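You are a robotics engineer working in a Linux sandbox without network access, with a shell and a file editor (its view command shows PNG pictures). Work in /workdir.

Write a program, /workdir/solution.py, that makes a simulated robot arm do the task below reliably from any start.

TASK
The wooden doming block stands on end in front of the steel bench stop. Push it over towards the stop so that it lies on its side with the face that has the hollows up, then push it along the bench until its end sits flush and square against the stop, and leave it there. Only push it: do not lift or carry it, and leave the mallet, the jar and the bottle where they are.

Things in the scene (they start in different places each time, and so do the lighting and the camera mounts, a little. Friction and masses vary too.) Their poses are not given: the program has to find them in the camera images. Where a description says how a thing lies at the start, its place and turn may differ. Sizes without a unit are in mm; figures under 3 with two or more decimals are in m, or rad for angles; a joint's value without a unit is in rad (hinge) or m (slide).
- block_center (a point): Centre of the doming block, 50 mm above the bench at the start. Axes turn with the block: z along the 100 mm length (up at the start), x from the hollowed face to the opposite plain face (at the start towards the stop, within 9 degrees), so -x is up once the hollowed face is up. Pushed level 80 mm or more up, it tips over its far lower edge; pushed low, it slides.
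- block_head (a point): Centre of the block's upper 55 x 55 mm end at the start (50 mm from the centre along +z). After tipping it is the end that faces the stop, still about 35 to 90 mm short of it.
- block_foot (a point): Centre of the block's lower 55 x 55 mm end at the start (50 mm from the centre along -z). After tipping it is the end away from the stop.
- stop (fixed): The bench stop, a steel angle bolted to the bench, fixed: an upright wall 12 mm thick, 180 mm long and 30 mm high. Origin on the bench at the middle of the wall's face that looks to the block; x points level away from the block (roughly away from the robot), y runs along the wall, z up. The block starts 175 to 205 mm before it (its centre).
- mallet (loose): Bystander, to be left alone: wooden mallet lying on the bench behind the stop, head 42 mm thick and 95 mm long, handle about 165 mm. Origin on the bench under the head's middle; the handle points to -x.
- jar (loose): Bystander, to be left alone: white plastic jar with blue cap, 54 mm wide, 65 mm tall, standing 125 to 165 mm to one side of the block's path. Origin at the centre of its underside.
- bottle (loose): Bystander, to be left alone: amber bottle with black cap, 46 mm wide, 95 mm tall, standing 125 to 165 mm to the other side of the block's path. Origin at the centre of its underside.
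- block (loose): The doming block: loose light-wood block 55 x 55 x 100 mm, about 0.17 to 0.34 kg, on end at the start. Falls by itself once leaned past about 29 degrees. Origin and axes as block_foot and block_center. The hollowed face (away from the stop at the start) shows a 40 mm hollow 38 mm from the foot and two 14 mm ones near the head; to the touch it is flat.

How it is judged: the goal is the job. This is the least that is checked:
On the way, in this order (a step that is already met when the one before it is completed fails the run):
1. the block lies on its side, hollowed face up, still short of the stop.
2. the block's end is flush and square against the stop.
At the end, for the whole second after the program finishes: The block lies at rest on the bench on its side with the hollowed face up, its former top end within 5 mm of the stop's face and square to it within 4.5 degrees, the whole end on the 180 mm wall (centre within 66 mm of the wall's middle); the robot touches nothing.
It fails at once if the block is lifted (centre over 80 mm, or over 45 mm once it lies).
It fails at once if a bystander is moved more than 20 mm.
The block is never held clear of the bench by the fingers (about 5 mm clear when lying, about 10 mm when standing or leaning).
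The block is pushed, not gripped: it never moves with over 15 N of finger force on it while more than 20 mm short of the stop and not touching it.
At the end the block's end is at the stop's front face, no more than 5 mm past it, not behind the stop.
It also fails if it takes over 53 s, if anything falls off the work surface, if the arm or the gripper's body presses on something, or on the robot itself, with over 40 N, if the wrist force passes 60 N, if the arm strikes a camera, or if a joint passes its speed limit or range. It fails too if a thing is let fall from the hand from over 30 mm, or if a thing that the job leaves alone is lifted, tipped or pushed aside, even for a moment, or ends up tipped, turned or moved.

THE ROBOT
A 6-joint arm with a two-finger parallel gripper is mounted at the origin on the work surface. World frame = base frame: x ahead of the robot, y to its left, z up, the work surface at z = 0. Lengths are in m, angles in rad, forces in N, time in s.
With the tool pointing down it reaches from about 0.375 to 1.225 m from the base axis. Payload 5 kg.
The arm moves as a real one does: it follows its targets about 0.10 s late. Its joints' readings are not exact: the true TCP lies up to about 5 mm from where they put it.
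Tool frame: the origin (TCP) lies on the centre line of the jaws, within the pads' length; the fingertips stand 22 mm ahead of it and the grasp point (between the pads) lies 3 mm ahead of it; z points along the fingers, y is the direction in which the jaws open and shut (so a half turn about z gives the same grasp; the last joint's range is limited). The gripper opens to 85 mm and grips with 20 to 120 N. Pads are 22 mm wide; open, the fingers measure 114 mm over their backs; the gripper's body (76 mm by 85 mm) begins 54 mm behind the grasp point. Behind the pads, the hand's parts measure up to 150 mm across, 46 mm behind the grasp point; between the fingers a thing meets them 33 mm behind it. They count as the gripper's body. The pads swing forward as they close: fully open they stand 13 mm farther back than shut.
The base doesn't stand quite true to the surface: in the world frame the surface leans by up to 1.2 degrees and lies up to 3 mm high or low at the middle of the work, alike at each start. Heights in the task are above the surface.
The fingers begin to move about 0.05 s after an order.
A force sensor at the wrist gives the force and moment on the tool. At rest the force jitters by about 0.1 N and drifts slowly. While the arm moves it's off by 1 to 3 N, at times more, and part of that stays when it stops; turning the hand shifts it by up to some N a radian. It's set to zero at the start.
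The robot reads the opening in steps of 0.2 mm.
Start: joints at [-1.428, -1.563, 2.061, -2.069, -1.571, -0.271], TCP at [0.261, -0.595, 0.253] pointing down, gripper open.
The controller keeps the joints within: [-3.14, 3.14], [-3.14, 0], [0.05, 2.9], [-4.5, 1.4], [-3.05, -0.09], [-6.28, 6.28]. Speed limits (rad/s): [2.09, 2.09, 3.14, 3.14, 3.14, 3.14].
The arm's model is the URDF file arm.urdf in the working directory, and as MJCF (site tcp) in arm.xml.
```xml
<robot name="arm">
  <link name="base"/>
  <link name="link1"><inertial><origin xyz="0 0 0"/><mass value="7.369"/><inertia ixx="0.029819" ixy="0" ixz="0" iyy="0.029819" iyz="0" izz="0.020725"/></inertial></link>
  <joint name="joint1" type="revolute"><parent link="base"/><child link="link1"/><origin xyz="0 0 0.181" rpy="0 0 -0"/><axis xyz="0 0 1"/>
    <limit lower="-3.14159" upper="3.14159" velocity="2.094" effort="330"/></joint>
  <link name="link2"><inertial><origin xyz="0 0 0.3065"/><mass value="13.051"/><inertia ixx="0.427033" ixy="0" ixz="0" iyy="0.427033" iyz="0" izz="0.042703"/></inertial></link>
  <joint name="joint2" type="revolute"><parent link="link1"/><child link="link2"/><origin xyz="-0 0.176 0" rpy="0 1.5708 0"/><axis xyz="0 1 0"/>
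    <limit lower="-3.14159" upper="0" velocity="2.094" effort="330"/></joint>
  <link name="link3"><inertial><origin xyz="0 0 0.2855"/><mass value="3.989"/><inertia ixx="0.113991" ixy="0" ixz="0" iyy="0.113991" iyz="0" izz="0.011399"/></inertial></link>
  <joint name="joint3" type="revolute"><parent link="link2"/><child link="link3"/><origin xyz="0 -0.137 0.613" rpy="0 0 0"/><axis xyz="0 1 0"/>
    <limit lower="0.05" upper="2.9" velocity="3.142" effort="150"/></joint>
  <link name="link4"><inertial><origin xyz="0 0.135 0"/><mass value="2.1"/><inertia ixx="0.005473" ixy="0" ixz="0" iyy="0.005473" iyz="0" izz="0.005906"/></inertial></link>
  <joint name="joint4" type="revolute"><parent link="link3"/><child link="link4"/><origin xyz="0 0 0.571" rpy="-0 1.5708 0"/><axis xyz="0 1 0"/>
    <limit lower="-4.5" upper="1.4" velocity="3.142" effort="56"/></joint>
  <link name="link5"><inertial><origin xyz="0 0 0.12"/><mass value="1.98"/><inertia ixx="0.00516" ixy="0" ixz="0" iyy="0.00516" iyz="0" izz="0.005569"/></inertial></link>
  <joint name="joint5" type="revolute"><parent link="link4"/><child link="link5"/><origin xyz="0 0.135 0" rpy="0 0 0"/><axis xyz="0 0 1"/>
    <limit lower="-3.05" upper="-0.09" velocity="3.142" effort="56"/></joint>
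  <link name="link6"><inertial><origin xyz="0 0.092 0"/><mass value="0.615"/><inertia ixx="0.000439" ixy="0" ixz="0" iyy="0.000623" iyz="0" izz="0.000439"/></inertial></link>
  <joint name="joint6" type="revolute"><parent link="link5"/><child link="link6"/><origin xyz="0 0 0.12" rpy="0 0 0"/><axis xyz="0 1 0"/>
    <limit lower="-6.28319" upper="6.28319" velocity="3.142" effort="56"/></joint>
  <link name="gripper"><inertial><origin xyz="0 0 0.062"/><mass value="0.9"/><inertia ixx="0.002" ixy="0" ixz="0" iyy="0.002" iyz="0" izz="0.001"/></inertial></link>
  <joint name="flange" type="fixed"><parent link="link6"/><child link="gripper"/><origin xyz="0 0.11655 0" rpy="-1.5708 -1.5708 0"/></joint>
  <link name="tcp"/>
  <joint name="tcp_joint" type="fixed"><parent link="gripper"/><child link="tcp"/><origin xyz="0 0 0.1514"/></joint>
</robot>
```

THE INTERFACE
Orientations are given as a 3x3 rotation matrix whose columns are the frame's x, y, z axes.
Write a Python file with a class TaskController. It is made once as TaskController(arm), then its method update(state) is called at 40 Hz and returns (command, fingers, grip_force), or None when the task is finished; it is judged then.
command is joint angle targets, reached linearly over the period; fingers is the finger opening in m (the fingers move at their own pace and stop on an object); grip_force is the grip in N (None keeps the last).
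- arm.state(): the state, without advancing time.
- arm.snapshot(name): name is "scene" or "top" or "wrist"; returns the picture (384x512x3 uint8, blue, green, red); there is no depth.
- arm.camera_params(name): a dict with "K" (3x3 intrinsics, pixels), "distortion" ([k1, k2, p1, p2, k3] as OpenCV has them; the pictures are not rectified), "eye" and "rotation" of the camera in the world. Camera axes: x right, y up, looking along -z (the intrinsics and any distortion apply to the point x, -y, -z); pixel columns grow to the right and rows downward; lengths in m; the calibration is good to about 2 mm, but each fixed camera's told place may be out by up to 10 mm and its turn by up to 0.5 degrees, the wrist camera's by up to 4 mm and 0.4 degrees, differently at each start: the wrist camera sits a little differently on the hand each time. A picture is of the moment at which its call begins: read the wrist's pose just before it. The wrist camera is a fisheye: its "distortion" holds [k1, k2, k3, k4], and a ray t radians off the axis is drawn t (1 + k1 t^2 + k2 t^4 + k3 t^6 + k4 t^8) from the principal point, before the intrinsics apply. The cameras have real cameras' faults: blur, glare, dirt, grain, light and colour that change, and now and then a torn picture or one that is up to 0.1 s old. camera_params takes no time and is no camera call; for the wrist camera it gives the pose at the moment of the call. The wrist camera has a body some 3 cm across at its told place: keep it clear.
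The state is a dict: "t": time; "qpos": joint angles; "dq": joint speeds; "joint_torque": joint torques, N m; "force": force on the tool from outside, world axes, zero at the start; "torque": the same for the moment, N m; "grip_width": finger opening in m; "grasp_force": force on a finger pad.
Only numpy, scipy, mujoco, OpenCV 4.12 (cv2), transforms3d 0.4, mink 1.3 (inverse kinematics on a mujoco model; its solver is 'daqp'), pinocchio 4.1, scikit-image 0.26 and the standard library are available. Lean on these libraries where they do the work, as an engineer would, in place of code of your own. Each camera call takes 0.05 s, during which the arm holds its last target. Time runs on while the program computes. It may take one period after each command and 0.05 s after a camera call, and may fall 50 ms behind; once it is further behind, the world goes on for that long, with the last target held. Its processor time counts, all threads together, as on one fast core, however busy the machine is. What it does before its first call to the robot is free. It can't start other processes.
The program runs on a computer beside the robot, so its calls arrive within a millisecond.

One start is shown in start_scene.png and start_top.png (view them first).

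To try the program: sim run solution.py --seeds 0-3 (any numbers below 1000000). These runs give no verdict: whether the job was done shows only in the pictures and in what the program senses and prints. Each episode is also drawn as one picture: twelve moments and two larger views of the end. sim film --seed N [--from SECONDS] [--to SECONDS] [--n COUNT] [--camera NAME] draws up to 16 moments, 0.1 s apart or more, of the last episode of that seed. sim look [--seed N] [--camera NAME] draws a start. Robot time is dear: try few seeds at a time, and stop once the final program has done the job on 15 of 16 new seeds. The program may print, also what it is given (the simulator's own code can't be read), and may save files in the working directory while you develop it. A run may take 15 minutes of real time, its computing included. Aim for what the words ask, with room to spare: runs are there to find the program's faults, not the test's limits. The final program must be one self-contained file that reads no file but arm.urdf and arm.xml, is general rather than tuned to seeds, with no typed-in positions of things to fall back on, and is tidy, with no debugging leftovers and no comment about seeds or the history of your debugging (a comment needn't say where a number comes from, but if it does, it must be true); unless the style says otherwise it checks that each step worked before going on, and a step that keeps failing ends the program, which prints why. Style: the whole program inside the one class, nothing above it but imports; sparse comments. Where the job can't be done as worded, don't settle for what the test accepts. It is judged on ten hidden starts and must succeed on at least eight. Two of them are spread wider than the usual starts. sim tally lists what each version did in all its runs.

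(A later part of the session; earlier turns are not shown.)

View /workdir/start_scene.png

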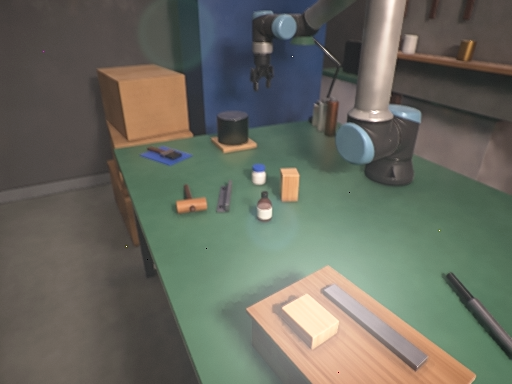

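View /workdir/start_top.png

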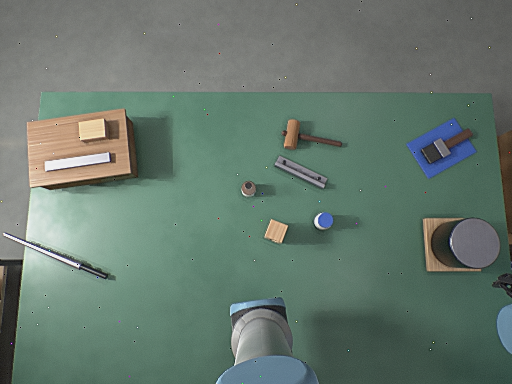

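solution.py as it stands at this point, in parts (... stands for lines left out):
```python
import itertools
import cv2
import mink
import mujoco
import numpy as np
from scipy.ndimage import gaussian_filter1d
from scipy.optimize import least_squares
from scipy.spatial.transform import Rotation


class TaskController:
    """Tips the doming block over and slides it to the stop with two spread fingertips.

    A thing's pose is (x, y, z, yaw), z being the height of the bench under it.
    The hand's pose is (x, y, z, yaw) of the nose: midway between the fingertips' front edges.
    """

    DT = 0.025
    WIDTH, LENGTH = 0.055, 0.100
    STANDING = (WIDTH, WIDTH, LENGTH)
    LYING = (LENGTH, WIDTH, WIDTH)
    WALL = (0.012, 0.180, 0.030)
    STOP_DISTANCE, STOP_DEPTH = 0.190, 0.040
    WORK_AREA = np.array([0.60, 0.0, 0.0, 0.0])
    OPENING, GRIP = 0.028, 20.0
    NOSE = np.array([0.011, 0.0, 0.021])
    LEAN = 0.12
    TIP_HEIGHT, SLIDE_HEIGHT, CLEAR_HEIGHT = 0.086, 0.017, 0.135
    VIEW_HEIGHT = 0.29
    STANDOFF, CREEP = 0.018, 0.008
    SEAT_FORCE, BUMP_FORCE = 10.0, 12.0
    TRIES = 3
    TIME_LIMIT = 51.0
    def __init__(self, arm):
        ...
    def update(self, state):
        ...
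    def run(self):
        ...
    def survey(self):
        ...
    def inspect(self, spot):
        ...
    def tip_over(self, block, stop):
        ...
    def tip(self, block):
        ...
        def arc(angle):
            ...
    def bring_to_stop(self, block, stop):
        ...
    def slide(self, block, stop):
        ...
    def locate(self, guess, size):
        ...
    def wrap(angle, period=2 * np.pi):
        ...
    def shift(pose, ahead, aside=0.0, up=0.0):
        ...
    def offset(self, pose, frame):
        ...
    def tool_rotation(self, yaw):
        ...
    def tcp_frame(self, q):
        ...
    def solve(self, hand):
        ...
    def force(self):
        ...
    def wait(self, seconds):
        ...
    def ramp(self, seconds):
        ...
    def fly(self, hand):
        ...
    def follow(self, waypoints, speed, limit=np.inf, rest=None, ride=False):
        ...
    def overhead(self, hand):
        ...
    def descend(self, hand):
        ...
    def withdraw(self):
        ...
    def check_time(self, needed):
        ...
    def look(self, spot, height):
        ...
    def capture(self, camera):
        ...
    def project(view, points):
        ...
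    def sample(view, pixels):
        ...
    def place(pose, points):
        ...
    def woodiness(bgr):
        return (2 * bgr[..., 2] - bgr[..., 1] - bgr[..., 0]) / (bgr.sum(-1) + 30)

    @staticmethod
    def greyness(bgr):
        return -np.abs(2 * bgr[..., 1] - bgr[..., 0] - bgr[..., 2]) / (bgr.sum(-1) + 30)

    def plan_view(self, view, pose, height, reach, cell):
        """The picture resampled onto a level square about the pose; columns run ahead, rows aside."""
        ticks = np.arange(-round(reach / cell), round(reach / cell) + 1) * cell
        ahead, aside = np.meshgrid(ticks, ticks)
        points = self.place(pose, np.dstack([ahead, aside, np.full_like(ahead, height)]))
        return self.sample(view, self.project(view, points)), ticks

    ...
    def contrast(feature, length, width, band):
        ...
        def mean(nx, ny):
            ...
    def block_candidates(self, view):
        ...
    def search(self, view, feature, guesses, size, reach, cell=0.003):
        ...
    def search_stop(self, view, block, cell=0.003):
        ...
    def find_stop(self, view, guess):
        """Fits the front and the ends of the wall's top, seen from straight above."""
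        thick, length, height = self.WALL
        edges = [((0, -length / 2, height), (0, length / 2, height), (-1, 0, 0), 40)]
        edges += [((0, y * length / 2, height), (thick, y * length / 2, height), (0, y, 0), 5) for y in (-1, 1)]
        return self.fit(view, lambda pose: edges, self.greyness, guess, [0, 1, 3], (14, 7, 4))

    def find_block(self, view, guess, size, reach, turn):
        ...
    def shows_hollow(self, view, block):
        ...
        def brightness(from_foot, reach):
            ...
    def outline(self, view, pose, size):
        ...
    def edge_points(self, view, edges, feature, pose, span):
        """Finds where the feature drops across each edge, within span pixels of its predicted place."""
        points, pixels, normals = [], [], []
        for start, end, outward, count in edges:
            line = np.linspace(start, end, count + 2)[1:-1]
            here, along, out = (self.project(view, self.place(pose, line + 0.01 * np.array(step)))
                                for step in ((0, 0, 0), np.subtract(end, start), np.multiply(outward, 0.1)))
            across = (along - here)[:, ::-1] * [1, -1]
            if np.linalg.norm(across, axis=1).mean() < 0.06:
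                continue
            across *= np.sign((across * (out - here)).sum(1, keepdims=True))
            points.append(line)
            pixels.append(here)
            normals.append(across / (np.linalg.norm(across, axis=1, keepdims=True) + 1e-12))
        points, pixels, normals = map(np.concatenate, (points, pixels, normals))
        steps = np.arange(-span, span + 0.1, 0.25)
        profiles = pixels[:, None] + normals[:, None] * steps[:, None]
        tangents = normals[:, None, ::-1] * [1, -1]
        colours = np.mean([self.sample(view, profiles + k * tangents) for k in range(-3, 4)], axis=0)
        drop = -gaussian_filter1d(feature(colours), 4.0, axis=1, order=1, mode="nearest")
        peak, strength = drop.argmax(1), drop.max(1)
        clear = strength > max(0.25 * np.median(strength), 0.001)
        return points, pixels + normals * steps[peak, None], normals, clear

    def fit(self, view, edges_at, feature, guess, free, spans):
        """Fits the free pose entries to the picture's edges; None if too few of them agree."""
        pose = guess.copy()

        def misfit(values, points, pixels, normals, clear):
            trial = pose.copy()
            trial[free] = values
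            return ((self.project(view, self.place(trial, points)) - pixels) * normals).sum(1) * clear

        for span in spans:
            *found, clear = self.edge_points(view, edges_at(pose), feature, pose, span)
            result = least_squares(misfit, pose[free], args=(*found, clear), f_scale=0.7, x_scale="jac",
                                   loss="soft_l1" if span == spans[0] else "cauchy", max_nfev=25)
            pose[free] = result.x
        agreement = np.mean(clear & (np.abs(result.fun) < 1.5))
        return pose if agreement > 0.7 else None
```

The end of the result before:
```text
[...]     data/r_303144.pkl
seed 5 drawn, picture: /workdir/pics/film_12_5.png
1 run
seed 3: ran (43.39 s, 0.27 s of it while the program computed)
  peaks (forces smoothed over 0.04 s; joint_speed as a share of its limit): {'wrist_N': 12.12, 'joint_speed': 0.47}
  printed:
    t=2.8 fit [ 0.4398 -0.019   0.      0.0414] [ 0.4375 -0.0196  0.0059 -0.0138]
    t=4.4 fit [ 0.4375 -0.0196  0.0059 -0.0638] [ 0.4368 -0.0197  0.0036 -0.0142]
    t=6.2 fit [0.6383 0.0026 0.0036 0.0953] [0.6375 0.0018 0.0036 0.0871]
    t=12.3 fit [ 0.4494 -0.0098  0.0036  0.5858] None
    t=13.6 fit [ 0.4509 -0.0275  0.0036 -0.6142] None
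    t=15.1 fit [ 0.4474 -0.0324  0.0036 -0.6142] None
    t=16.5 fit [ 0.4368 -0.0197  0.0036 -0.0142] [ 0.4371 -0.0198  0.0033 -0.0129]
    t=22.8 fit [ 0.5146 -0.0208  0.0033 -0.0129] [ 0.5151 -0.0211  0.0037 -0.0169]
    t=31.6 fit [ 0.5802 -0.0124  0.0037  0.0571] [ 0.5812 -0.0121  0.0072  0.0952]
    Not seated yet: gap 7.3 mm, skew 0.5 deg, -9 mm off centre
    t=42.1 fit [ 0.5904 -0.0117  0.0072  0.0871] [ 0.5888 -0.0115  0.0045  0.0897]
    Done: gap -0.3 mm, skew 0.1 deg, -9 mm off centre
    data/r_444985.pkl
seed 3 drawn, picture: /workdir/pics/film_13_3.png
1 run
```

```bash
cd /workdir; cat > dev/off3.py <<'E'
import numpy as np, cv2, pickle, glob
np.set_printoptions(precision=3,suppress=True,linewidth=200)
base=open('solution.py').read().replace("        return pose if agreement","        self.ag=agreement; self.p=pose\n        return pose if agreement")
L=[]
for f in sorted(glob.glob('data/r_*')):
    V,F,tr=pickle.load(open(f,'rb'))
    L+=[(dict(V[i],image=V[i]['image'].astype('f4')),r) for i,r,E in F if len(E)==3]
for sig in (4,6):
  for k in (0,.1,.2):
    ns={}; exec(base.replace("feature(colours), 4.0",f"feature(colours), {sig}").replace("lambda pose: edges, self.greyness",f"lambda pose: edges, lambda b: self.greyness(b)+{k}*np.log(b.sum(-1)+30)"),ns); T=ns['TaskController']; c=T.__new__(T)
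    rng=np.random.default_rng(0); A=[];B=[]
    for v,r in L:
        c.find_stop(v,c.shift(r,.004,.003)+[0,0,0,.03]); o=c.offset(c.p,r); A.append((c.ag,o[0]*1e3,np.degrees(o[2])))
        for j in range(6):
            im=cv2.GaussianBlur(v['image'],(0,0),1.5)*.55+60
            w=dict(v,image=cv2.medianBlur(np.clip(im+rng.normal(0,7,im.shape),0,255).astype('u1'),3).astype('f4'))
            c.find_stop(w,c.shift(r,*rng.uniform(-.006,.006,2))+[0,0,0,rng.uniform(-.04,.04)]); o=c.offset(c.p,r); B.append((c.ag,o[0]*1e3,np.degrees(o[2])))
    A,B=np.array(A),np.array(B); print(sig,k,'clean',A[:,0].min(),abs(A[:,1:]).max(0),'bad pass',(B[:,0]>.7).mean(),B[:,0].min(),abs(B[:,1:]).max(0))
E
python dev/off3.py
```

```text
4 0 clean 1.0 [0.022 0.024] bad pass 0.5 0.56 [5.267 3.811]
4 0.1 clean 1.0 [0.775 0.079] bad pass 0.6666666666666666 0.52 [1.56  1.486]
4 0.2 clean 0.96 [1.245 0.064] bad pass 1.0 0.76 [1.21  0.325]
6 0 clean 0.98 [0.389 0.137] bad pass 0.5 0.56 [5.286 3.833]
6 0.1 clean 1.0 [0.757 0.034] bad pass 0.75 0.58 [1.324 1.202]
6 0.2 clean 1.0 [1.218 0.082] bad pass 1.0 0.8 [0.941 0.404]
```

```bash
cd /workdir; python - <<'E'
s=open('solution.py').read()
def rep(a,b):
    global s
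    assert s.count(a)==1,a; s=s.replace(a,b)
rep("lambda pose: edges, self.greyness","lambda pose: edges, self.steeliness")
rep('''    def plan_view(''','''    def steeliness(self, bgr):
        return self.greyness(bgr) + 0.2 * np.log(bgr.sum(-1) + 30)

    def plan_view(''')
rep("fingertips.\n\n    A thing's pose is (x, y, z, yaw), z being the height of the bench under it.","fingertips.\n\n    A thing's pose is (x, y, z, yaw): z is the bench's height under it, yaw points ahead.")
open('solution.py','w').write(s)
E
cat solution.py; sim run solution.py --seeds 100-107
```

```text
import itertools

import cv2
import mink
import mujoco
import numpy as np
from scipy.ndimage import gaussian_filter1d
from scipy.optimize import least_squares
from scipy.spatial.transform import Rotation


class TaskController:
    """Tips the doming block over and slides it to the stop with two spread fingertips.

    A thing's pose is (x, y, z, yaw): z is the bench's height under it, yaw points ahead.
    The hand's pose is (x, y, z, yaw) of the nose: midway between the fingertips' front edges.
    """

    DT = 0.025
    WIDTH, LENGTH = 0.055, 0.100
    STANDING = (WIDTH, WIDTH, LENGTH)
    LYING = (LENGTH, WIDTH, WIDTH)
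    WALL = (0.012, 0.180, 0.030)
    STOP_DISTANCE, STOP_DEPTH = 0.190, 0.040
    WORK_AREA = np.array([0.60, 0.0, 0.0, 0.0])

    OPENING, GRIP = 0.028, 20.0
    NOSE = np.array([0.011, 0.0, 0.021])
    LEAN = 0.12
    TIP_HEIGHT, SLIDE_HEIGHT, CLEAR_HEIGHT = 0.086, 0.017, 0.135
    VIEW_HEIGHT = 0.29
    STANDOFF, CREEP = 0.018, 0.008
    SEAT_FORCE, BUMP_FORCE = 10.0, 12.0
    TRIES = 3
    TIME_LIMIT = 51.0

    def __init__(self, arm):
        self.arm = arm
        model = mujoco.MjModel.from_xml_path("arm.xml")
        self.config = mink.Configuration(model)
        self.ik_task = mink.FrameTask("tcp", "site", position_cost=1.0, orientation_cost=0.3)
        self.ik_limits = [mink.ConfigurationLimit(model)]
        self.state = arm.state()
        self.q = np.array(self.state["qpos"], dtype=float)
        self.hand = None
        self.steps = self.run()

    def update(self, state):
        self.state = state
        try:
            next(self.steps)
        except StopIteration:
            return None
        return self.q.copy(), self.OPENING, self.GRIP

    # The job

    def run(self):
        try:
            block, stop = yield from self.survey()
            block = yield from self.tip_over(block, stop)
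            yield from self.bring_to_stop(block, stop)
        except RuntimeError as error:
            print(f"Giving up: {error}")
            if self.hand is not None and self.hand[2] < self.CLEAR_HEIGHT:
                yield from self.withdraw()

    def survey(self):
        for picture in (self.capture("top"), self.look(self.WORK_AREA, 0.60)):
            view = yield from picture
            for spot in self.block_candidates(view):
                found = yield from self.inspect(spot)
                if found is not None:
                    return found
        raise RuntimeError("no standing block with the stop behind it was found")

    def inspect(self, spot):
        """Measures the block and the stop from close by; None unless both are there."""
        wide = yield from self.look(self.shift(spot, 0.05), 0.40)
        block = self.find_block(wide, spot, self.STANDING, 0.05, np.pi / 4)
        if block is None:
            return None
        _, rough = self.search_stop(wide, block)
        block[3] = rough[3] + self.wrap(block[3] - rough[3], np.pi / 2)
        close = yield from self.look(block, self.VIEW_HEIGHT)
        block = self.find_block(close, block, self.STANDING, 0.02, 0.15)
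        if block is None:
            return None
        rough[2] = block[2]
        for aside in (0.0, -0.07, 0.07):
            view = yield from self.look(self.shift(rough, self.WALL[0], aside), self.VIEW_HEIGHT)
            stop = self.find_stop(view, rough)
            if stop is not None and abs(self.offset(block, stop)[2]) < 0.35:
                return block, stop
        return None

    def tip_over(self, block, stop):
        for _ in range(self.TRIES):
            if -self.offset(block, stop)[0] < self.WIDTH / 2 + self.LENGTH + 0.015:
                raise RuntimeError("the block stands too near the stop to be tipped")
            yield from self.tip(block)
            lying = yield from self.locate(self.shift(block, (self.WIDTH + self.LENGTH) / 2), self.LYING)
            if lying is not None:
                return lying
            block = yield from self.locate(self.shift(block, 0.03), self.STANDING)
            if block is None:
                raise RuntimeError("after the push the block is seen neither lying hollows up nor standing")
        raise RuntimeError("the block does not tip over")

    def tip(self, block):
        """The nose follows the arc that the touched spot makes about the far lower edge."""
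        def arc(angle):
            ahead = self.TIP_HEIGHT * np.sin(angle) - self.WIDTH * np.cos(angle)
            up = self.TIP_HEIGHT * np.cos(angle) + self.WIDTH * np.sin(angle)
            return self.shift(block, self.WIDTH / 2 + ahead, up=up)

        yield from self.descend(self.shift(arc(0.0), -self.STANDOFF))
        if (yield from self.follow(map(arc, np.linspace(0.0, 0.68, 18)), 0.035, self.BUMP_FORCE)):
            raise RuntimeError("the block resists being tipped")
        yield from self.wait(0.5)

    def bring_to_stop(self, block, stop):
        for _ in range(self.TRIES):
            pressed = yield from self.slide(block, stop)
            expected = self.shift(self.hand, self.LENGTH / 2)
            expected[2] = block[2]
            yield from self.withdraw()
            block = yield from self.locate(expected, self.LYING)
            if block is None:
                raise RuntimeError("after the slide the block is not seen lying hollows up")
            ahead, aside, skew = self.offset(self.shift(block, self.LENGTH / 2), stop)
            report = f"gap {-ahead * 1e3:.1f} mm, skew {np.degrees(skew):.1f} deg, {aside * 1e3:.0f} mm off centre"
            if abs(aside) > (self.WALL[1] - self.WIDTH) / 2:
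                raise RuntimeError(f"the block overhangs the end of the stop: {report}")
            if pressed and abs(ahead) < 0.003 and abs(skew) < np.radians(2.0):
                print(f"Done: {report}")
                return
            print(f"Not seated yet: {report}")
        raise RuntimeError("the block does not sit flush against the stop")

    def slide(self, block, stop):
        """Steers the block square, then creeps on; returns whether the stop was felt."""
        path = [self.shift(block, -self.LENGTH / 2, up=self.SLIDE_HEIGHT)]
        ahead, _, skew = self.offset(path[0], stop)
        travel = -ahead - self.LENGTH - self.CREEP
        if travel > 0.01:
            for skew_left in np.clip(np.linspace(0.9, -0.4, 14), 0.0, None) * skew:
                path.append(self.shift(path[-1], travel / 14))
                path[-1][3] = stop[3] + skew_left
        else:
            path[0][3] = stop[3]
            path = [self.shift(path[0], -self.CREEP)]
        yield from self.descend(self.shift(path[0], -self.STANDOFF))
        rest = self.force()
        if (yield from self.follow(path, 0.03, self.BUMP_FORCE, rest, ride=True)):
            return False
        remaining = -self.offset(self.hand, stop)[0] - self.LENGTH
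        beyond = self.shift(self.hand, remaining + 0.012)
        return (yield from self.follow([beyond], 0.004, self.SEAT_FORCE, rest, ride=True))

    def locate(self, guess, size):
        for aside in (0.0, -0.04, 0.04):
            view = yield from self.look(self.shift(guess, -0.005, aside), self.VIEW_HEIGHT)
            block = self.find_block(view, guess, size, 0.05, 0.6)
            if block is not None and (size == self.STANDING or self.shows_hollow(view, block)):
                return block
        return None

    # Motion

    @staticmethod
    def wrap(angle, period=2 * np.pi):
        return (angle + period / 2) % period - period / 2

    @staticmethod
    def shift(pose, ahead, aside=0.0, up=0.0):
        c, s = np.cos(pose[3]), np.sin(pose[3])
        return pose + np.array([c * ahead - s * aside, s * ahead + c * aside, up, 0.0])

    def offset(self, pose, frame):
        """(ahead, aside, turn) of a pose in another's frame."""
        c, s = np.cos(frame[3]), np.sin(frame[3])
        x, y, _, turn = pose - frame
        return c * x + s * y, c * y - s * x, self.wrap(turn)

    def tool_rotation(self, yaw):
        return Rotation.from_euler("ZYX", [yaw, -self.LEAN, np.pi]).as_matrix()

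    def tcp_frame(self, q):
        self.config.update(q)
        return self.config.get_transform_frame_to_world("tcp", "site")

    def solve(self, hand):
        rotation = self.tool_rotation(hand[3])
        position = hand[:3] - rotation @ self.NOSE
        self.ik_task.set_target(mink.SE3.from_rotation_and_translation(mink.SO3.from_matrix(rotation), position))
        self.config.update(self.q)
        for _ in range(80):
            if np.linalg.norm(self.ik_task.compute_error(self.config)) < 2e-5:
                return self.config.q.copy()
            step = mink.solve_ik(self.config, [self.ik_task], 1.0, "daqp", damping=1e-6, limits=self.ik_limits)
            self.config.integrate_inplace(step / max(1.0, np.abs(step).max() / 0.2), 1.0)
        raise RuntimeError(f"the hand cannot reach {np.round(hand, 3)}")

    def force(self):
        return np.array(self.state["force"], dtype=float)

    def wait(self, seconds):
        for _ in range(round(seconds / self.DT)):
            yield

    def ramp(self, seconds):
        u = np.linspace(0.0, 1.0, int(seconds / self.DT) + 2)[1:]
        return u ** 3 * (10 - 15 * u + 6 * u * u)

    def fly(self, hand):
        """Joint-space move, for use above everything on the bench."""
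        start, end = self.q, self.solve(hand)
        for u in self.ramp(0.55 + 1.3 * np.abs(end - start).max()):
            self.q = start + u * (end - start)
            yield
        self.hand = hand

    def follow(self, waypoints, speed, limit=np.inf, rest=None, ride=False):
        """Moves along straight legs; halts and returns True if the force changes by the limit.

        With ride, the hand gives way upwards a little, so that on a rising bench the pads'
        friction does not wedge the block down.
        """
        path = np.array([self.hand, *waypoints])
        legs = np.linalg.norm(np.diff(path, axis=0) * [1, 1, 1, 0.08], axis=1)
        marks = np.concatenate([[0.0], np.cumsum(legs)])
        rest = self.force() if rest is None else rest
        done = pace = 0.0
        while done < marks[-1]:
            load = self.force() - rest
            if np.linalg.norm(load) > limit:
                return True
            pace = min(speed, pace + 0.4 * self.DT, np.sqrt(0.8 * (marks[-1] - done)))
            done = min(done + pace * self.DT, marks[-1])
            if ride:
                path[:, 2] += np.clip(0.02 * (load[2] - 0.3), 0.0, 0.05) * pace * self.DT
            hand = np.array([np.interp(done, marks, column) for column in path.T])
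            self.q, self.hand = self.solve(hand), hand
            yield
        return False

    def overhead(self, hand):
        return np.array([hand[0], hand[1], self.CLEAR_HEIGHT, hand[3]])

    def descend(self, hand):
        self.check_time(9.0)
        yield from self.fly(self.overhead(hand))
        yield from self.wait(0.15)
        if (yield from self.follow([hand], 0.07, self.BUMP_FORCE)):
            yield from self.follow([self.overhead(hand)], 0.1)
            raise RuntimeError("the fingers met something on the way down")
        yield from self.wait(0.3)

    def withdraw(self):
        yield from self.follow([self.shift(self.hand, -0.015)], 0.04)
        yield from self.follow([self.overhead(self.hand)], 0.15)

    def check_time(self, needed):
        if self.state["t"] + needed > self.TIME_LIMIT:
            raise RuntimeError("out of time")

    def look(self, spot, height):
        """Takes a wrist picture with the lens at the given height straight over the spot."""
        self.check_time(2.0)
        eye = np.array(self.arm.camera_params("wrist")["eye"])
        mount = self.tcp_frame(self.arm.state()["qpos"]).inverse().apply(eye)
        nose = np.array([spot[0], spot[1], height]) + self.tool_rotation(spot[3]) @ (self.NOSE - mount)
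        nose[2] = max(nose[2], self.CLEAR_HEIGHT)
        yield from self.fly(np.append(nose, spot[3]))
        yield from self.wait(0.4)
        return (yield from self.capture("wrist"))

    # Vision

    def capture(self, camera):
        view = {key: np.array(value, dtype=float) for key, value in self.arm.camera_params(camera).items()}
        frames = []
        for _ in range(3):
            frames.append(self.arm.snapshot(camera))
            yield
        a, b, c = frames
        median = np.maximum(np.minimum(a, b), np.minimum(np.maximum(a, b), c))
        view["image"] = cv2.medianBlur(median, 3).astype(np.float32)
        return view

    @staticmethod
    def project(view, points):
        local = ((points - view["eye"]) @ view["rotation"] * [1, -1, -1]).reshape(-1, 1, 3)
        lens = cv2.fisheye if len(view["distortion"]) == 4 else cv2
        pixels = lens.projectPoints(local, np.zeros(3), np.zeros(3), view["K"], view["distortion"])[0]
        return pixels.reshape(*points.shape[:-1], 2)

    @staticmethod
    def sample(view, pixels):
        return cv2.remap(view["image"], pixels.astype(np.float32), None, cv2.INTER_LINEAR,
                         borderMode=cv2.BORDER_REPLICATE)

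    @staticmethod
    def place(pose, points):
        return points @ Rotation.from_euler("z", pose[3]).as_matrix().T + pose[:3]

    @staticmethod
    def woodiness(bgr):
        return (2 * bgr[..., 2] - bgr[..., 1] - bgr[..., 0]) / (bgr.sum(-1) + 30)

    @staticmethod
    def greyness(bgr):
        return -np.abs(2 * bgr[..., 1] - bgr[..., 0] - bgr[..., 2]) / (bgr.sum(-1) + 30)

    def steeliness(self, bgr):
        return self.greyness(bgr) + 0.2 * np.log(bgr.sum(-1) + 30)

    def plan_view(self, view, pose, height, reach, cell):
        """The picture resampled onto a level square about the pose; columns run ahead, rows aside."""
        ticks = np.arange(-round(reach / cell), round(reach / cell) + 1) * cell
        ahead, aside = np.meshgrid(ticks, ticks)
        points = self.place(pose, np.dstack([ahead, aside, np.full_like(ahead, height)]))
        return self.sample(view, self.project(view, points)), ticks

    @staticmethod
    def contrast(feature, length, width, band):
        """How far a rectangle (in cells) stands out from the bands along its sides."""
        def mean(nx, ny):
            return cv2.blur(feature, (int(nx) | 1, int(ny) | 1))

        dx, dy = round((length + band) / 2) + 1, round((width + band) / 2) + 1
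        ends, sides = mean(band, width), mean(length, band)
        around = [np.roll(ends, dx, 1), np.roll(ends, -dx, 1), np.roll(sides, dy, 0), np.roll(sides, -dy, 0)]
        return mean(length, width) - np.array(around)

    def block_candidates(self, view):
        """The likeliest places of a lone wooden square with a grey bar beyond it."""
        plan, ticks = self.plan_view(view, self.WORK_AREA, 0.09, 0.6, 0.005)
        wood = self.woodiness(plan)
        score = self.contrast(np.minimum(wood - np.median(wood), 0.3), 11, 11, 5).min(0)
        x, y = np.meshgrid(ticks + self.WORK_AREA[0], ticks + self.WORK_AREA[1])
        score[(x < 0.32) | (np.hypot(x, y) > 0.95) | (np.abs(y) > 0.52)] = -1.0
        ranked = []
        for _ in range(4):
            best = np.unravel_index(score.argmax(), score.shape)
            spot = np.array([x[best], y[best], 0.0, np.arctan2(y[best], x[best])])
            ranked.append((score[best] * max(self.search_stop(view, spot, 0.005)[0], 0.01), spot))
            score[np.hypot(x - spot[0], y - spot[1]) < 0.07] = -1.0
        ranked.sort(key=lambda item: -item[0])
        return [spot for merit, spot in ranked[:2] if merit > 0.4 * ranked[0][0]]

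    def search(self, view, feature, guesses, size, reach, cell=0.003):
        """(score, pose) of the best match of a box's top face near any of the guesses."""
        matches = []
        for guess in guesses:
            plan, ticks = self.plan_view(view, guess, size[2], reach + max(size[:2]) / 2 + 0.025, cell)
            sides = self.contrast(feature(plan), size[0] / cell, size[1] / cell, 0.012 / cell)
            near = np.abs(ticks) <= reach
            score, ticks = (sides.mean(0) + sides.min(0))[np.ix_(near, near)], ticks[near]
            row, column = np.unravel_index(score.argmax(), score.shape)
            matches.append((score.max(), self.shift(guess, ticks[column], ticks[row])))
        return max(matches, key=lambda match: match[0])

    def search_stop(self, view, block, cell=0.003):
        """Looks for the stop all round the side of the block that is away from the robot."""
        depth = self.STOP_DEPTH
        yaws = np.arctan2(block[1], block[0]) + np.linspace(-1.4, 1.4, 41)
        guesses = [self.shift(np.append(block[:3], yaw), self.STOP_DISTANCE + depth / 2) for yaw in yaws]
        score, match = self.search(view, self.greyness, guesses, (depth, self.WALL[1], 0.015), 0.05, cell)
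        return score, self.shift(match, -depth / 2)

    def find_stop(self, view, guess):
        """Fits the front and the ends of the wall's top, seen from straight above."""
        thick, length, height = self.WALL
        edges = [((0, -length / 2, height), (0, length / 2, height), (-1, 0, 0), 40)]
        edges += [((0, y * length / 2, height), (thick, y * length / 2, height), (0, y, 0), 5) for y in (-1, 1)]
        return self.fit(view, lambda pose: edges, self.steeliness, guess, [0, 1, 3], (14, 7, 4))

    def find_block(self, view, guess, size, reach, turn):
        guesses = [guess + [0, 0, 0, angle] for angle in np.linspace(-turn, turn, round(turn / 0.05) + 1)]
        _, match = self.search(view, self.woodiness, guesses, size, reach)
        block = self.fit(view, lambda pose: self.outline(view, pose, size), self.woodiness, match,
                         [0, 1, 2, 3], (8, 5, 4))
        return block if block is not None and abs(block[2]) < 0.03 else None

    def shows_hollow(self, view, block):
        """The big hollow is darker than the wood between it and the foot."""
        def brightness(from_foot, reach):
            spot = self.shift(block, from_foot - self.LENGTH / 2)
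            return np.median(self.plan_view(view, spot, self.WIDTH, reach, 0.002)[0].sum(-1))

        return brightness(0.038, 0.012) < 0.85 * brightness(0.009, 0.006)

    def outline(self, view, pose, size):
        """The box's edges between a seen and a hidden face, as (start, end, outward, samples)."""
        half, axes = np.array(size) / 2, np.eye(3)
        centre = half * axes[2]
        eye = Rotation.from_euler("z", -pose[3]).apply(view["eye"] - pose[:3]) - centre
        edges = []
        for (i, j), a, b in itertools.product(itertools.combinations(range(3), 2), (-1, 1), (-1, 1)):
            if (a * eye[i] > half[i]) != (b * eye[j] > half[j]):
                outward, along = a * axes[i] + b * axes[j], half * axes[3 - i - j]
                middle = centre + outward * half
                edges.append((middle - along, middle + along, outward, 14))
        return edges

    def edge_points(self, view, edges, feature, pose, span):
        """Finds where the feature drops across each edge, within span pixels of its predicted place."""
        points, pixels, normals = [], [], []
        for start, end, outward, count in edges:
            line = np.linspace(start, end, count + 2)[1:-1]
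            here, along, out = (self.project(view, self.place(pose, line + 0.01 * np.array(step)))
                                for step in ((0, 0, 0), np.subtract(end, start), np.multiply(outward, 0.1)))
            across = (along - here)[:, ::-1] * [1, -1]
            if np.linalg.norm(across, axis=1).mean() < 0.06:
                continue
            across *= np.sign((across * (out - here)).sum(1, keepdims=True))
            points.append(line)
            pixels.append(here)
            normals.append(across / (np.linalg.norm(across, axis=1, keepdims=True) + 1e-12))
        points, pixels, normals = map(np.concatenate, (points, pixels, normals))
        steps = np.arange(-span, span + 0.1, 0.25)
        profiles = pixels[:, None] + normals[:, None] * steps[:, None]
        tangents = normals[:, None, ::-1] * [1, -1]
        colours = np.mean([self.sample(view, profiles + k * tangents) for k in range(-3, 4)], axis=0)
        drop = -gaussian_filter1d(feature(colours), 4.0, axis=1, order=1, mode="nearest")
        peak, strength = drop.argmax(1), drop.max(1)
        clear = strength > max(0.25 * np.median(strength), 0.001)
        return points, pixels + normals * steps[peak, None], normals, clear

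    def fit(self, view, edges_at, feature, guess, free, spans):
        """Fits the free pose entries to the picture's edges; None if too few of them agree."""
        pose = guess.copy()

        def misfit(values, points, pixels, normals, clear):
            trial = pose.copy()
            trial[free] = values
            return ((self.project(view, self.place(trial, points)) - pixels) * normals).sum(1) * clear

        for span in spans:
            *found, clear = self.edge_points(view, edges_at(pose), feature, pose, span)
            result = least_squares(misfit, pose[free], args=(*found, clear), f_scale=0.7, x_scale="jac",
                                   loss="soft_l1" if span == spans[0] else "cauchy", max_nfev=25)
            pose[free] = result.x
        agreement = np.mean(clear & (np.abs(result.fun) < 1.5))
        return pose if agreement > 0.7 else None
seed 100: ran (25.67 s, 0.28 s of it while the program computed)
  peaks (forces smoothed over 0.04 s; joint_speed as a share of its limit): {'wrist_N': 10.98, 'joint_speed': 0.53}
  printed:
    Done: gap -0.1 mm, skew -0.1 deg, 9 mm off centre
seed 101: ran (25.52 s, 0.27 s of it while the program computed)
  peaks (forces smoothed over 0.04 s; joint_speed as a share of its limit): {'wrist_N': 10.7, 'joint_speed': 0.49}
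  printed:
    Done: gap 0.5 mm, skew 0.1 deg, 20 mm off centre
seed 102: ran (24.36 s, 0.26 s of it while the program computed)
  peaks (forces smoothed over 0.04 s; joint_speed as a share of its limit): {'wrist_N': 11.09, 'joint_speed': 0.5}
  printed:
    Done: gap 0.7 mm, skew 0.2 deg, -1 mm off centre
seed 103: ran (25.6 s, 0.28 s of it while the program computed)
  peaks (forces smoothed over 0.04 s; joint_speed as a share of its limit): {'wrist_N': 12.52, 'joint_speed': 0.42}
  printed:
    Done: gap -0.2 mm, skew -1.0 deg, -20 mm off centre
seed 104: ran (26.51 s, 0.23 s of it while the program computed)
  peaks (forces smoothed over 0.04 s; joint_speed as a share of its limit): {'wrist_N': 11.75, 'joint_speed': 0.54}
  printed:
    Done: gap 0.6 mm, skew 0.2 deg, 12 mm off centre
seed 105: ran (24.63 s, 0.23 s of it while the program computed)
  peaks (forces smoothed over 0.04 s; joint_speed as a share of its limit): {'wrist_N': 12.41, 'joint_speed': 0.5}
  printed:
    Done: gap 1.1 mm, skew 0.2 deg, -13 mm off centre
seed 106: ran (23.89 s, 0.27 s of it while the program computed)
  peaks (forces smoothed over 0.04 s; joint_speed as a share of its limit): {'wrist_N': 11.67, 'joint_speed': 0.38}
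  printed:
    Done: gap -0.0 mm, skew -0.4 deg, -23 mm off centre
seed 107: ran (25.6 s, 0.28 s of it while the program computed)
  peaks (forces smoothed over 0.04 s; joint_speed as a share of its limit): {'wrist_N': 12.39, 'joint_speed': 0.47}
  printed:
    Done: gap 1.0 mm, skew 0.2 deg, -12 mm off centre
seed 100 drawn, picture: /workdir/pics/film_21_100.png
seed 101 drawn, picture: /workdir/pics/film_21_101.png
seed 102 drawn, picture: /workdir/pics/film_21_102.png
seed 103 drawn, picture: /workdir/pics/film_21_103.png
seed 104 drawn, picture: /workdir/pics/film_21_104.png
seed 105 drawn, picture: /workdir/pics/film_21_105.png
seed 106 drawn, picture: /workdir/pics/film_21_106.png
seed 107 drawn, picture: /workdir/pics/film_21_107.png
8 run
```

```bash
cd /workdir; cat > dev/ends.py <<'E'
import cv2,numpy as np,sys
ims=[]
for f in sys.argv[1:]:
    im=cv2.imread(f); ims.append(np.vstack([im[675:1000,110:510],cv2.resize(np.hstack([im[70:150,90:210],im[520:600,990:1110]]),(400,133))]))
cv2.imwrite('data/m.png',np.vstack([np.hstack(ims[:4]),np.hstack(ims[4:])]))
E
python dev/ends.py pics/film_21_10?.png; sim film --seed 103 --from 9 --to 22.5 --n 16 --camera wrist
```

View /workdir/data/m.png

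```text
picture: /workdir/pics/part_0_103.png
```

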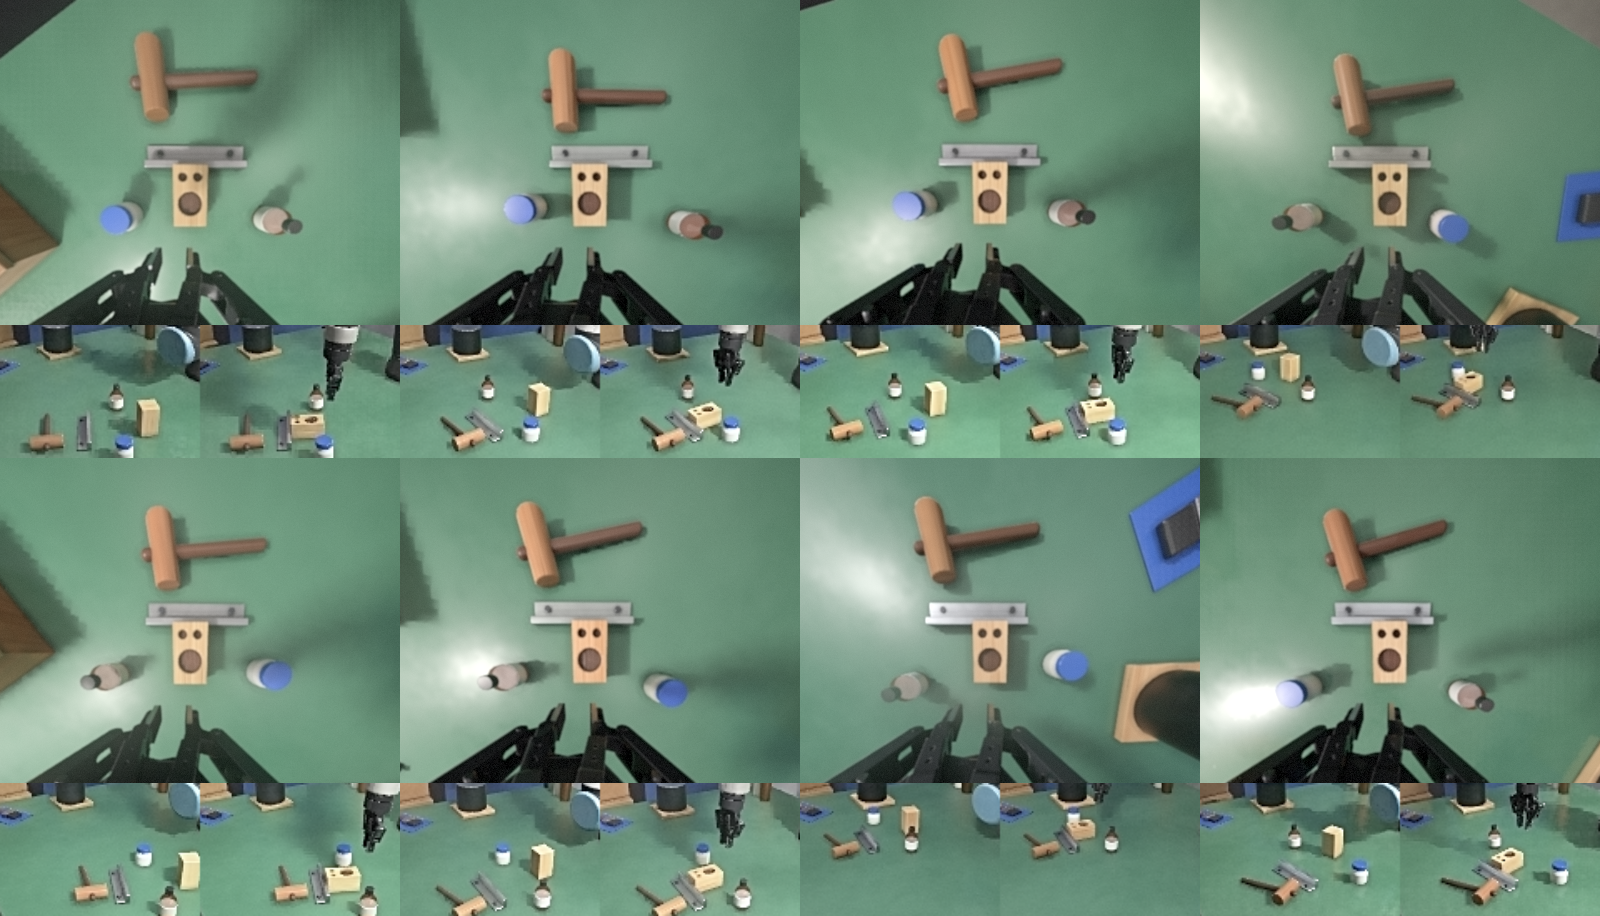

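View /workdir/pics/part_0_103.png

```bash
cd /workdir; sim run solution.py --seeds 52000-52007 | grep -v drawn; python dev/ends.py pics/film_*_5200?.png; sim tally solution.py
```

View /workdir/data/m.png

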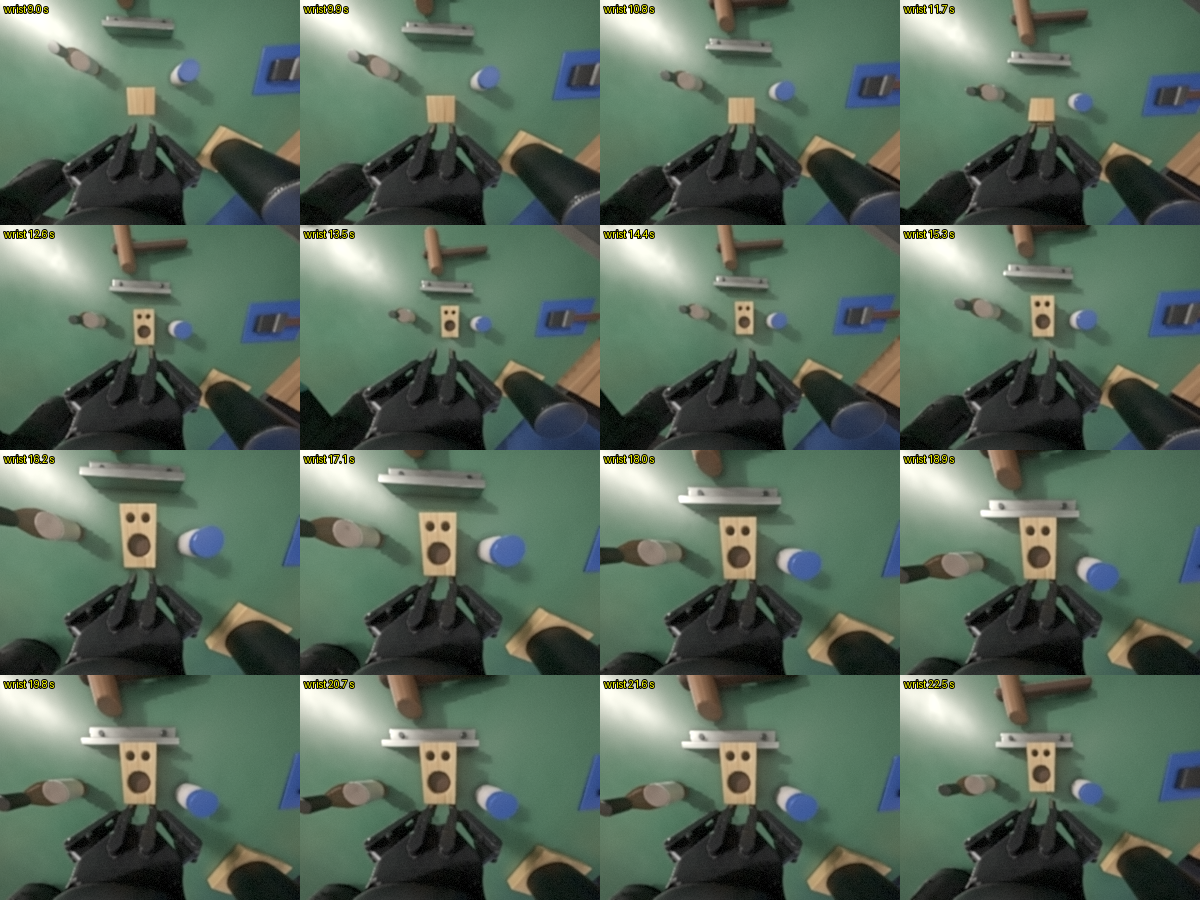

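```text
seed 52000: ran (24.38 s, 0.28 s of it while the program computed)
  peaks (forces smoothed over 0.04 s; joint_speed as a share of its limit): {'wrist_N': 13.45, 'joint_speed': 0.44}
  printed:
    Done: gap -0.1 mm, skew -0.2 deg, -19 mm off centre
seed 52001: ran (25.29 s, 0.24 s of it while the program computed)
  peaks (forces smoothed over 0.04 s; joint_speed as a share of its limit): {'wrist_N': 10.83, 'joint_speed': 0.51}
  printed:
    Done: gap 0.3 mm, skew -0.6 deg, 16 mm off centre
seed 52002: ran (24.03 s, 0.33 s of it while the program computed)
  peaks (forces smoothed over 0.04 s; joint_speed as a share of its limit): {'wrist_N': 12.38, 'joint_speed': 0.5}
  printed:
    Done: gap 0.5 mm, skew -0.4 deg, -10 mm off centre
seed 52003: ran (24.71 s, 0.31 s of it while the program computed)
  peaks (forces smoothed over 0.04 s; joint_speed as a share of its limit): {'wrist_N': 11.24, 'joint_speed': 0.45}
  printed:
    Done: gap 0.1 mm, skew -0.3 deg, 13 mm off centre
seed 52004: ran (25.44 s, 0.22 s of it while the program computed)
  peaks (forces smoothed over 0.04 s; joint_speed as a share of its limit): {'wrist_N': 13.13, 'joint_speed': 0.45}
  printed:
    Done: gap -0.2 mm, skew -0.2 deg, -23 mm off centre
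seed 52005: ran (25.65 s, 0.25 s of it while the program computed)
  peaks (forces smoothed over 0.04 s; joint_speed as a share of its limit): {'wrist_N': 10.82, 'joint_speed': 0.53}
  printed:
    Done: gap 0.0 mm, skew 0.1 deg, 2 mm off centre
seed 52006: ran (23.84 s, 0.29 s of it while the program computed)
  peaks (forces smoothed over 0.04 s; joint_speed as a share of its limit): {'wrist_N': 11.51, 'joint_speed': 0.5}
  printed:
    Done: gap 0.5 mm, skew 0.0 deg, 11 mm off centre
seed 52007: ran (24.91 s, 0.28 s of it while the program computed)
  peaks (forces smoothed over 0.04 s; joint_speed as a share of its limit): {'wrist_N': 11.37, 'joint_speed': 0.39}
  printed:
    Done: gap 0.1 mm, skew 0.1 deg, 17 mm off centre
8 run
version 1, dev/probe0.py: 1 runs, on seeds 1; peak wrist force 0 N, highest fall 0 mm, largest shift of a thing to be left alone 0 mm
version 2, dev/probe1.py: 4 runs, on seeds 2,7,9,11; peak wrist force 2 N, highest fall 0 mm, largest shift of a thing to be left alone 0 mm
version 3, dev/logged.py: 2 runs, on seeds 2,9; peak wrist force 12 N, highest fall 2 mm, largest shift of a thing to be left alone 0 mm
version 4, dev/logged.py: 4 runs, on seeds 5,9,11-12; peak wrist force 12 N, highest fall 1 mm, largest shift of a thing to be left alone 0 mm
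version 5, dev/logged.py: 1 runs, on seeds 5; peak wrist force 12 N, highest fall 1 mm, largest shift of a thing to be left alone 0 mm
version 6, dev/faults.py: 1 runs, on seeds 3; peak wrist force 12 N, highest fall 1 mm, largest shift of a thing to be left alone 0 mm
version 7, solution.py as it stands: 16 runs, on seeds 100-107,52000-52007; peak wrist force 13 N, highest fall 2 mm, largest shift of a thing to be left alone 0 mm
```

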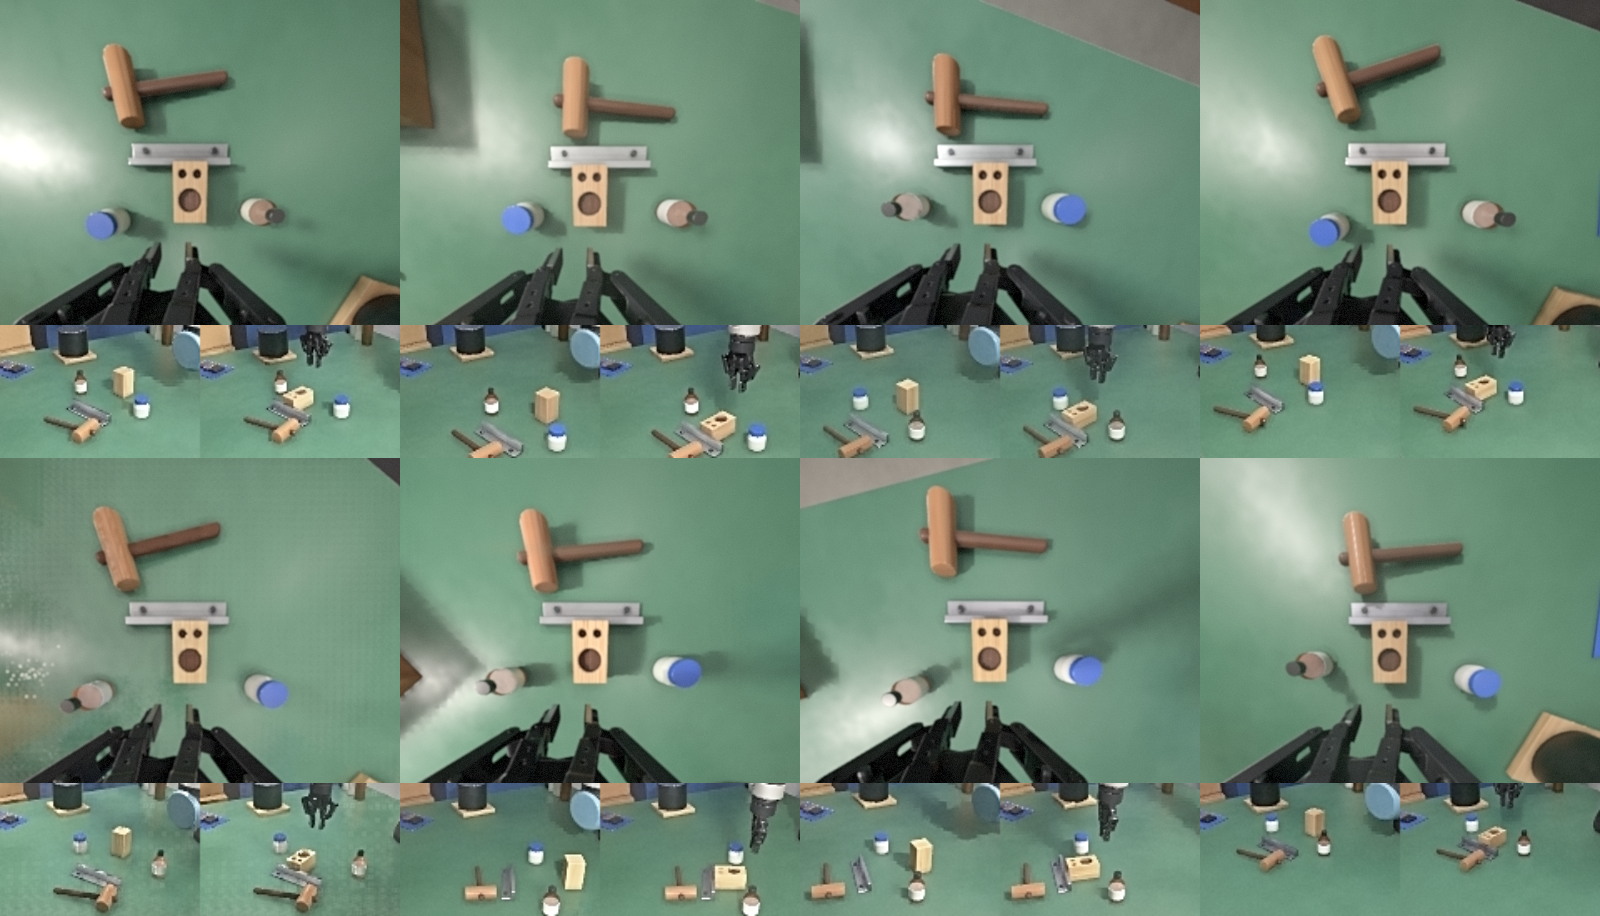

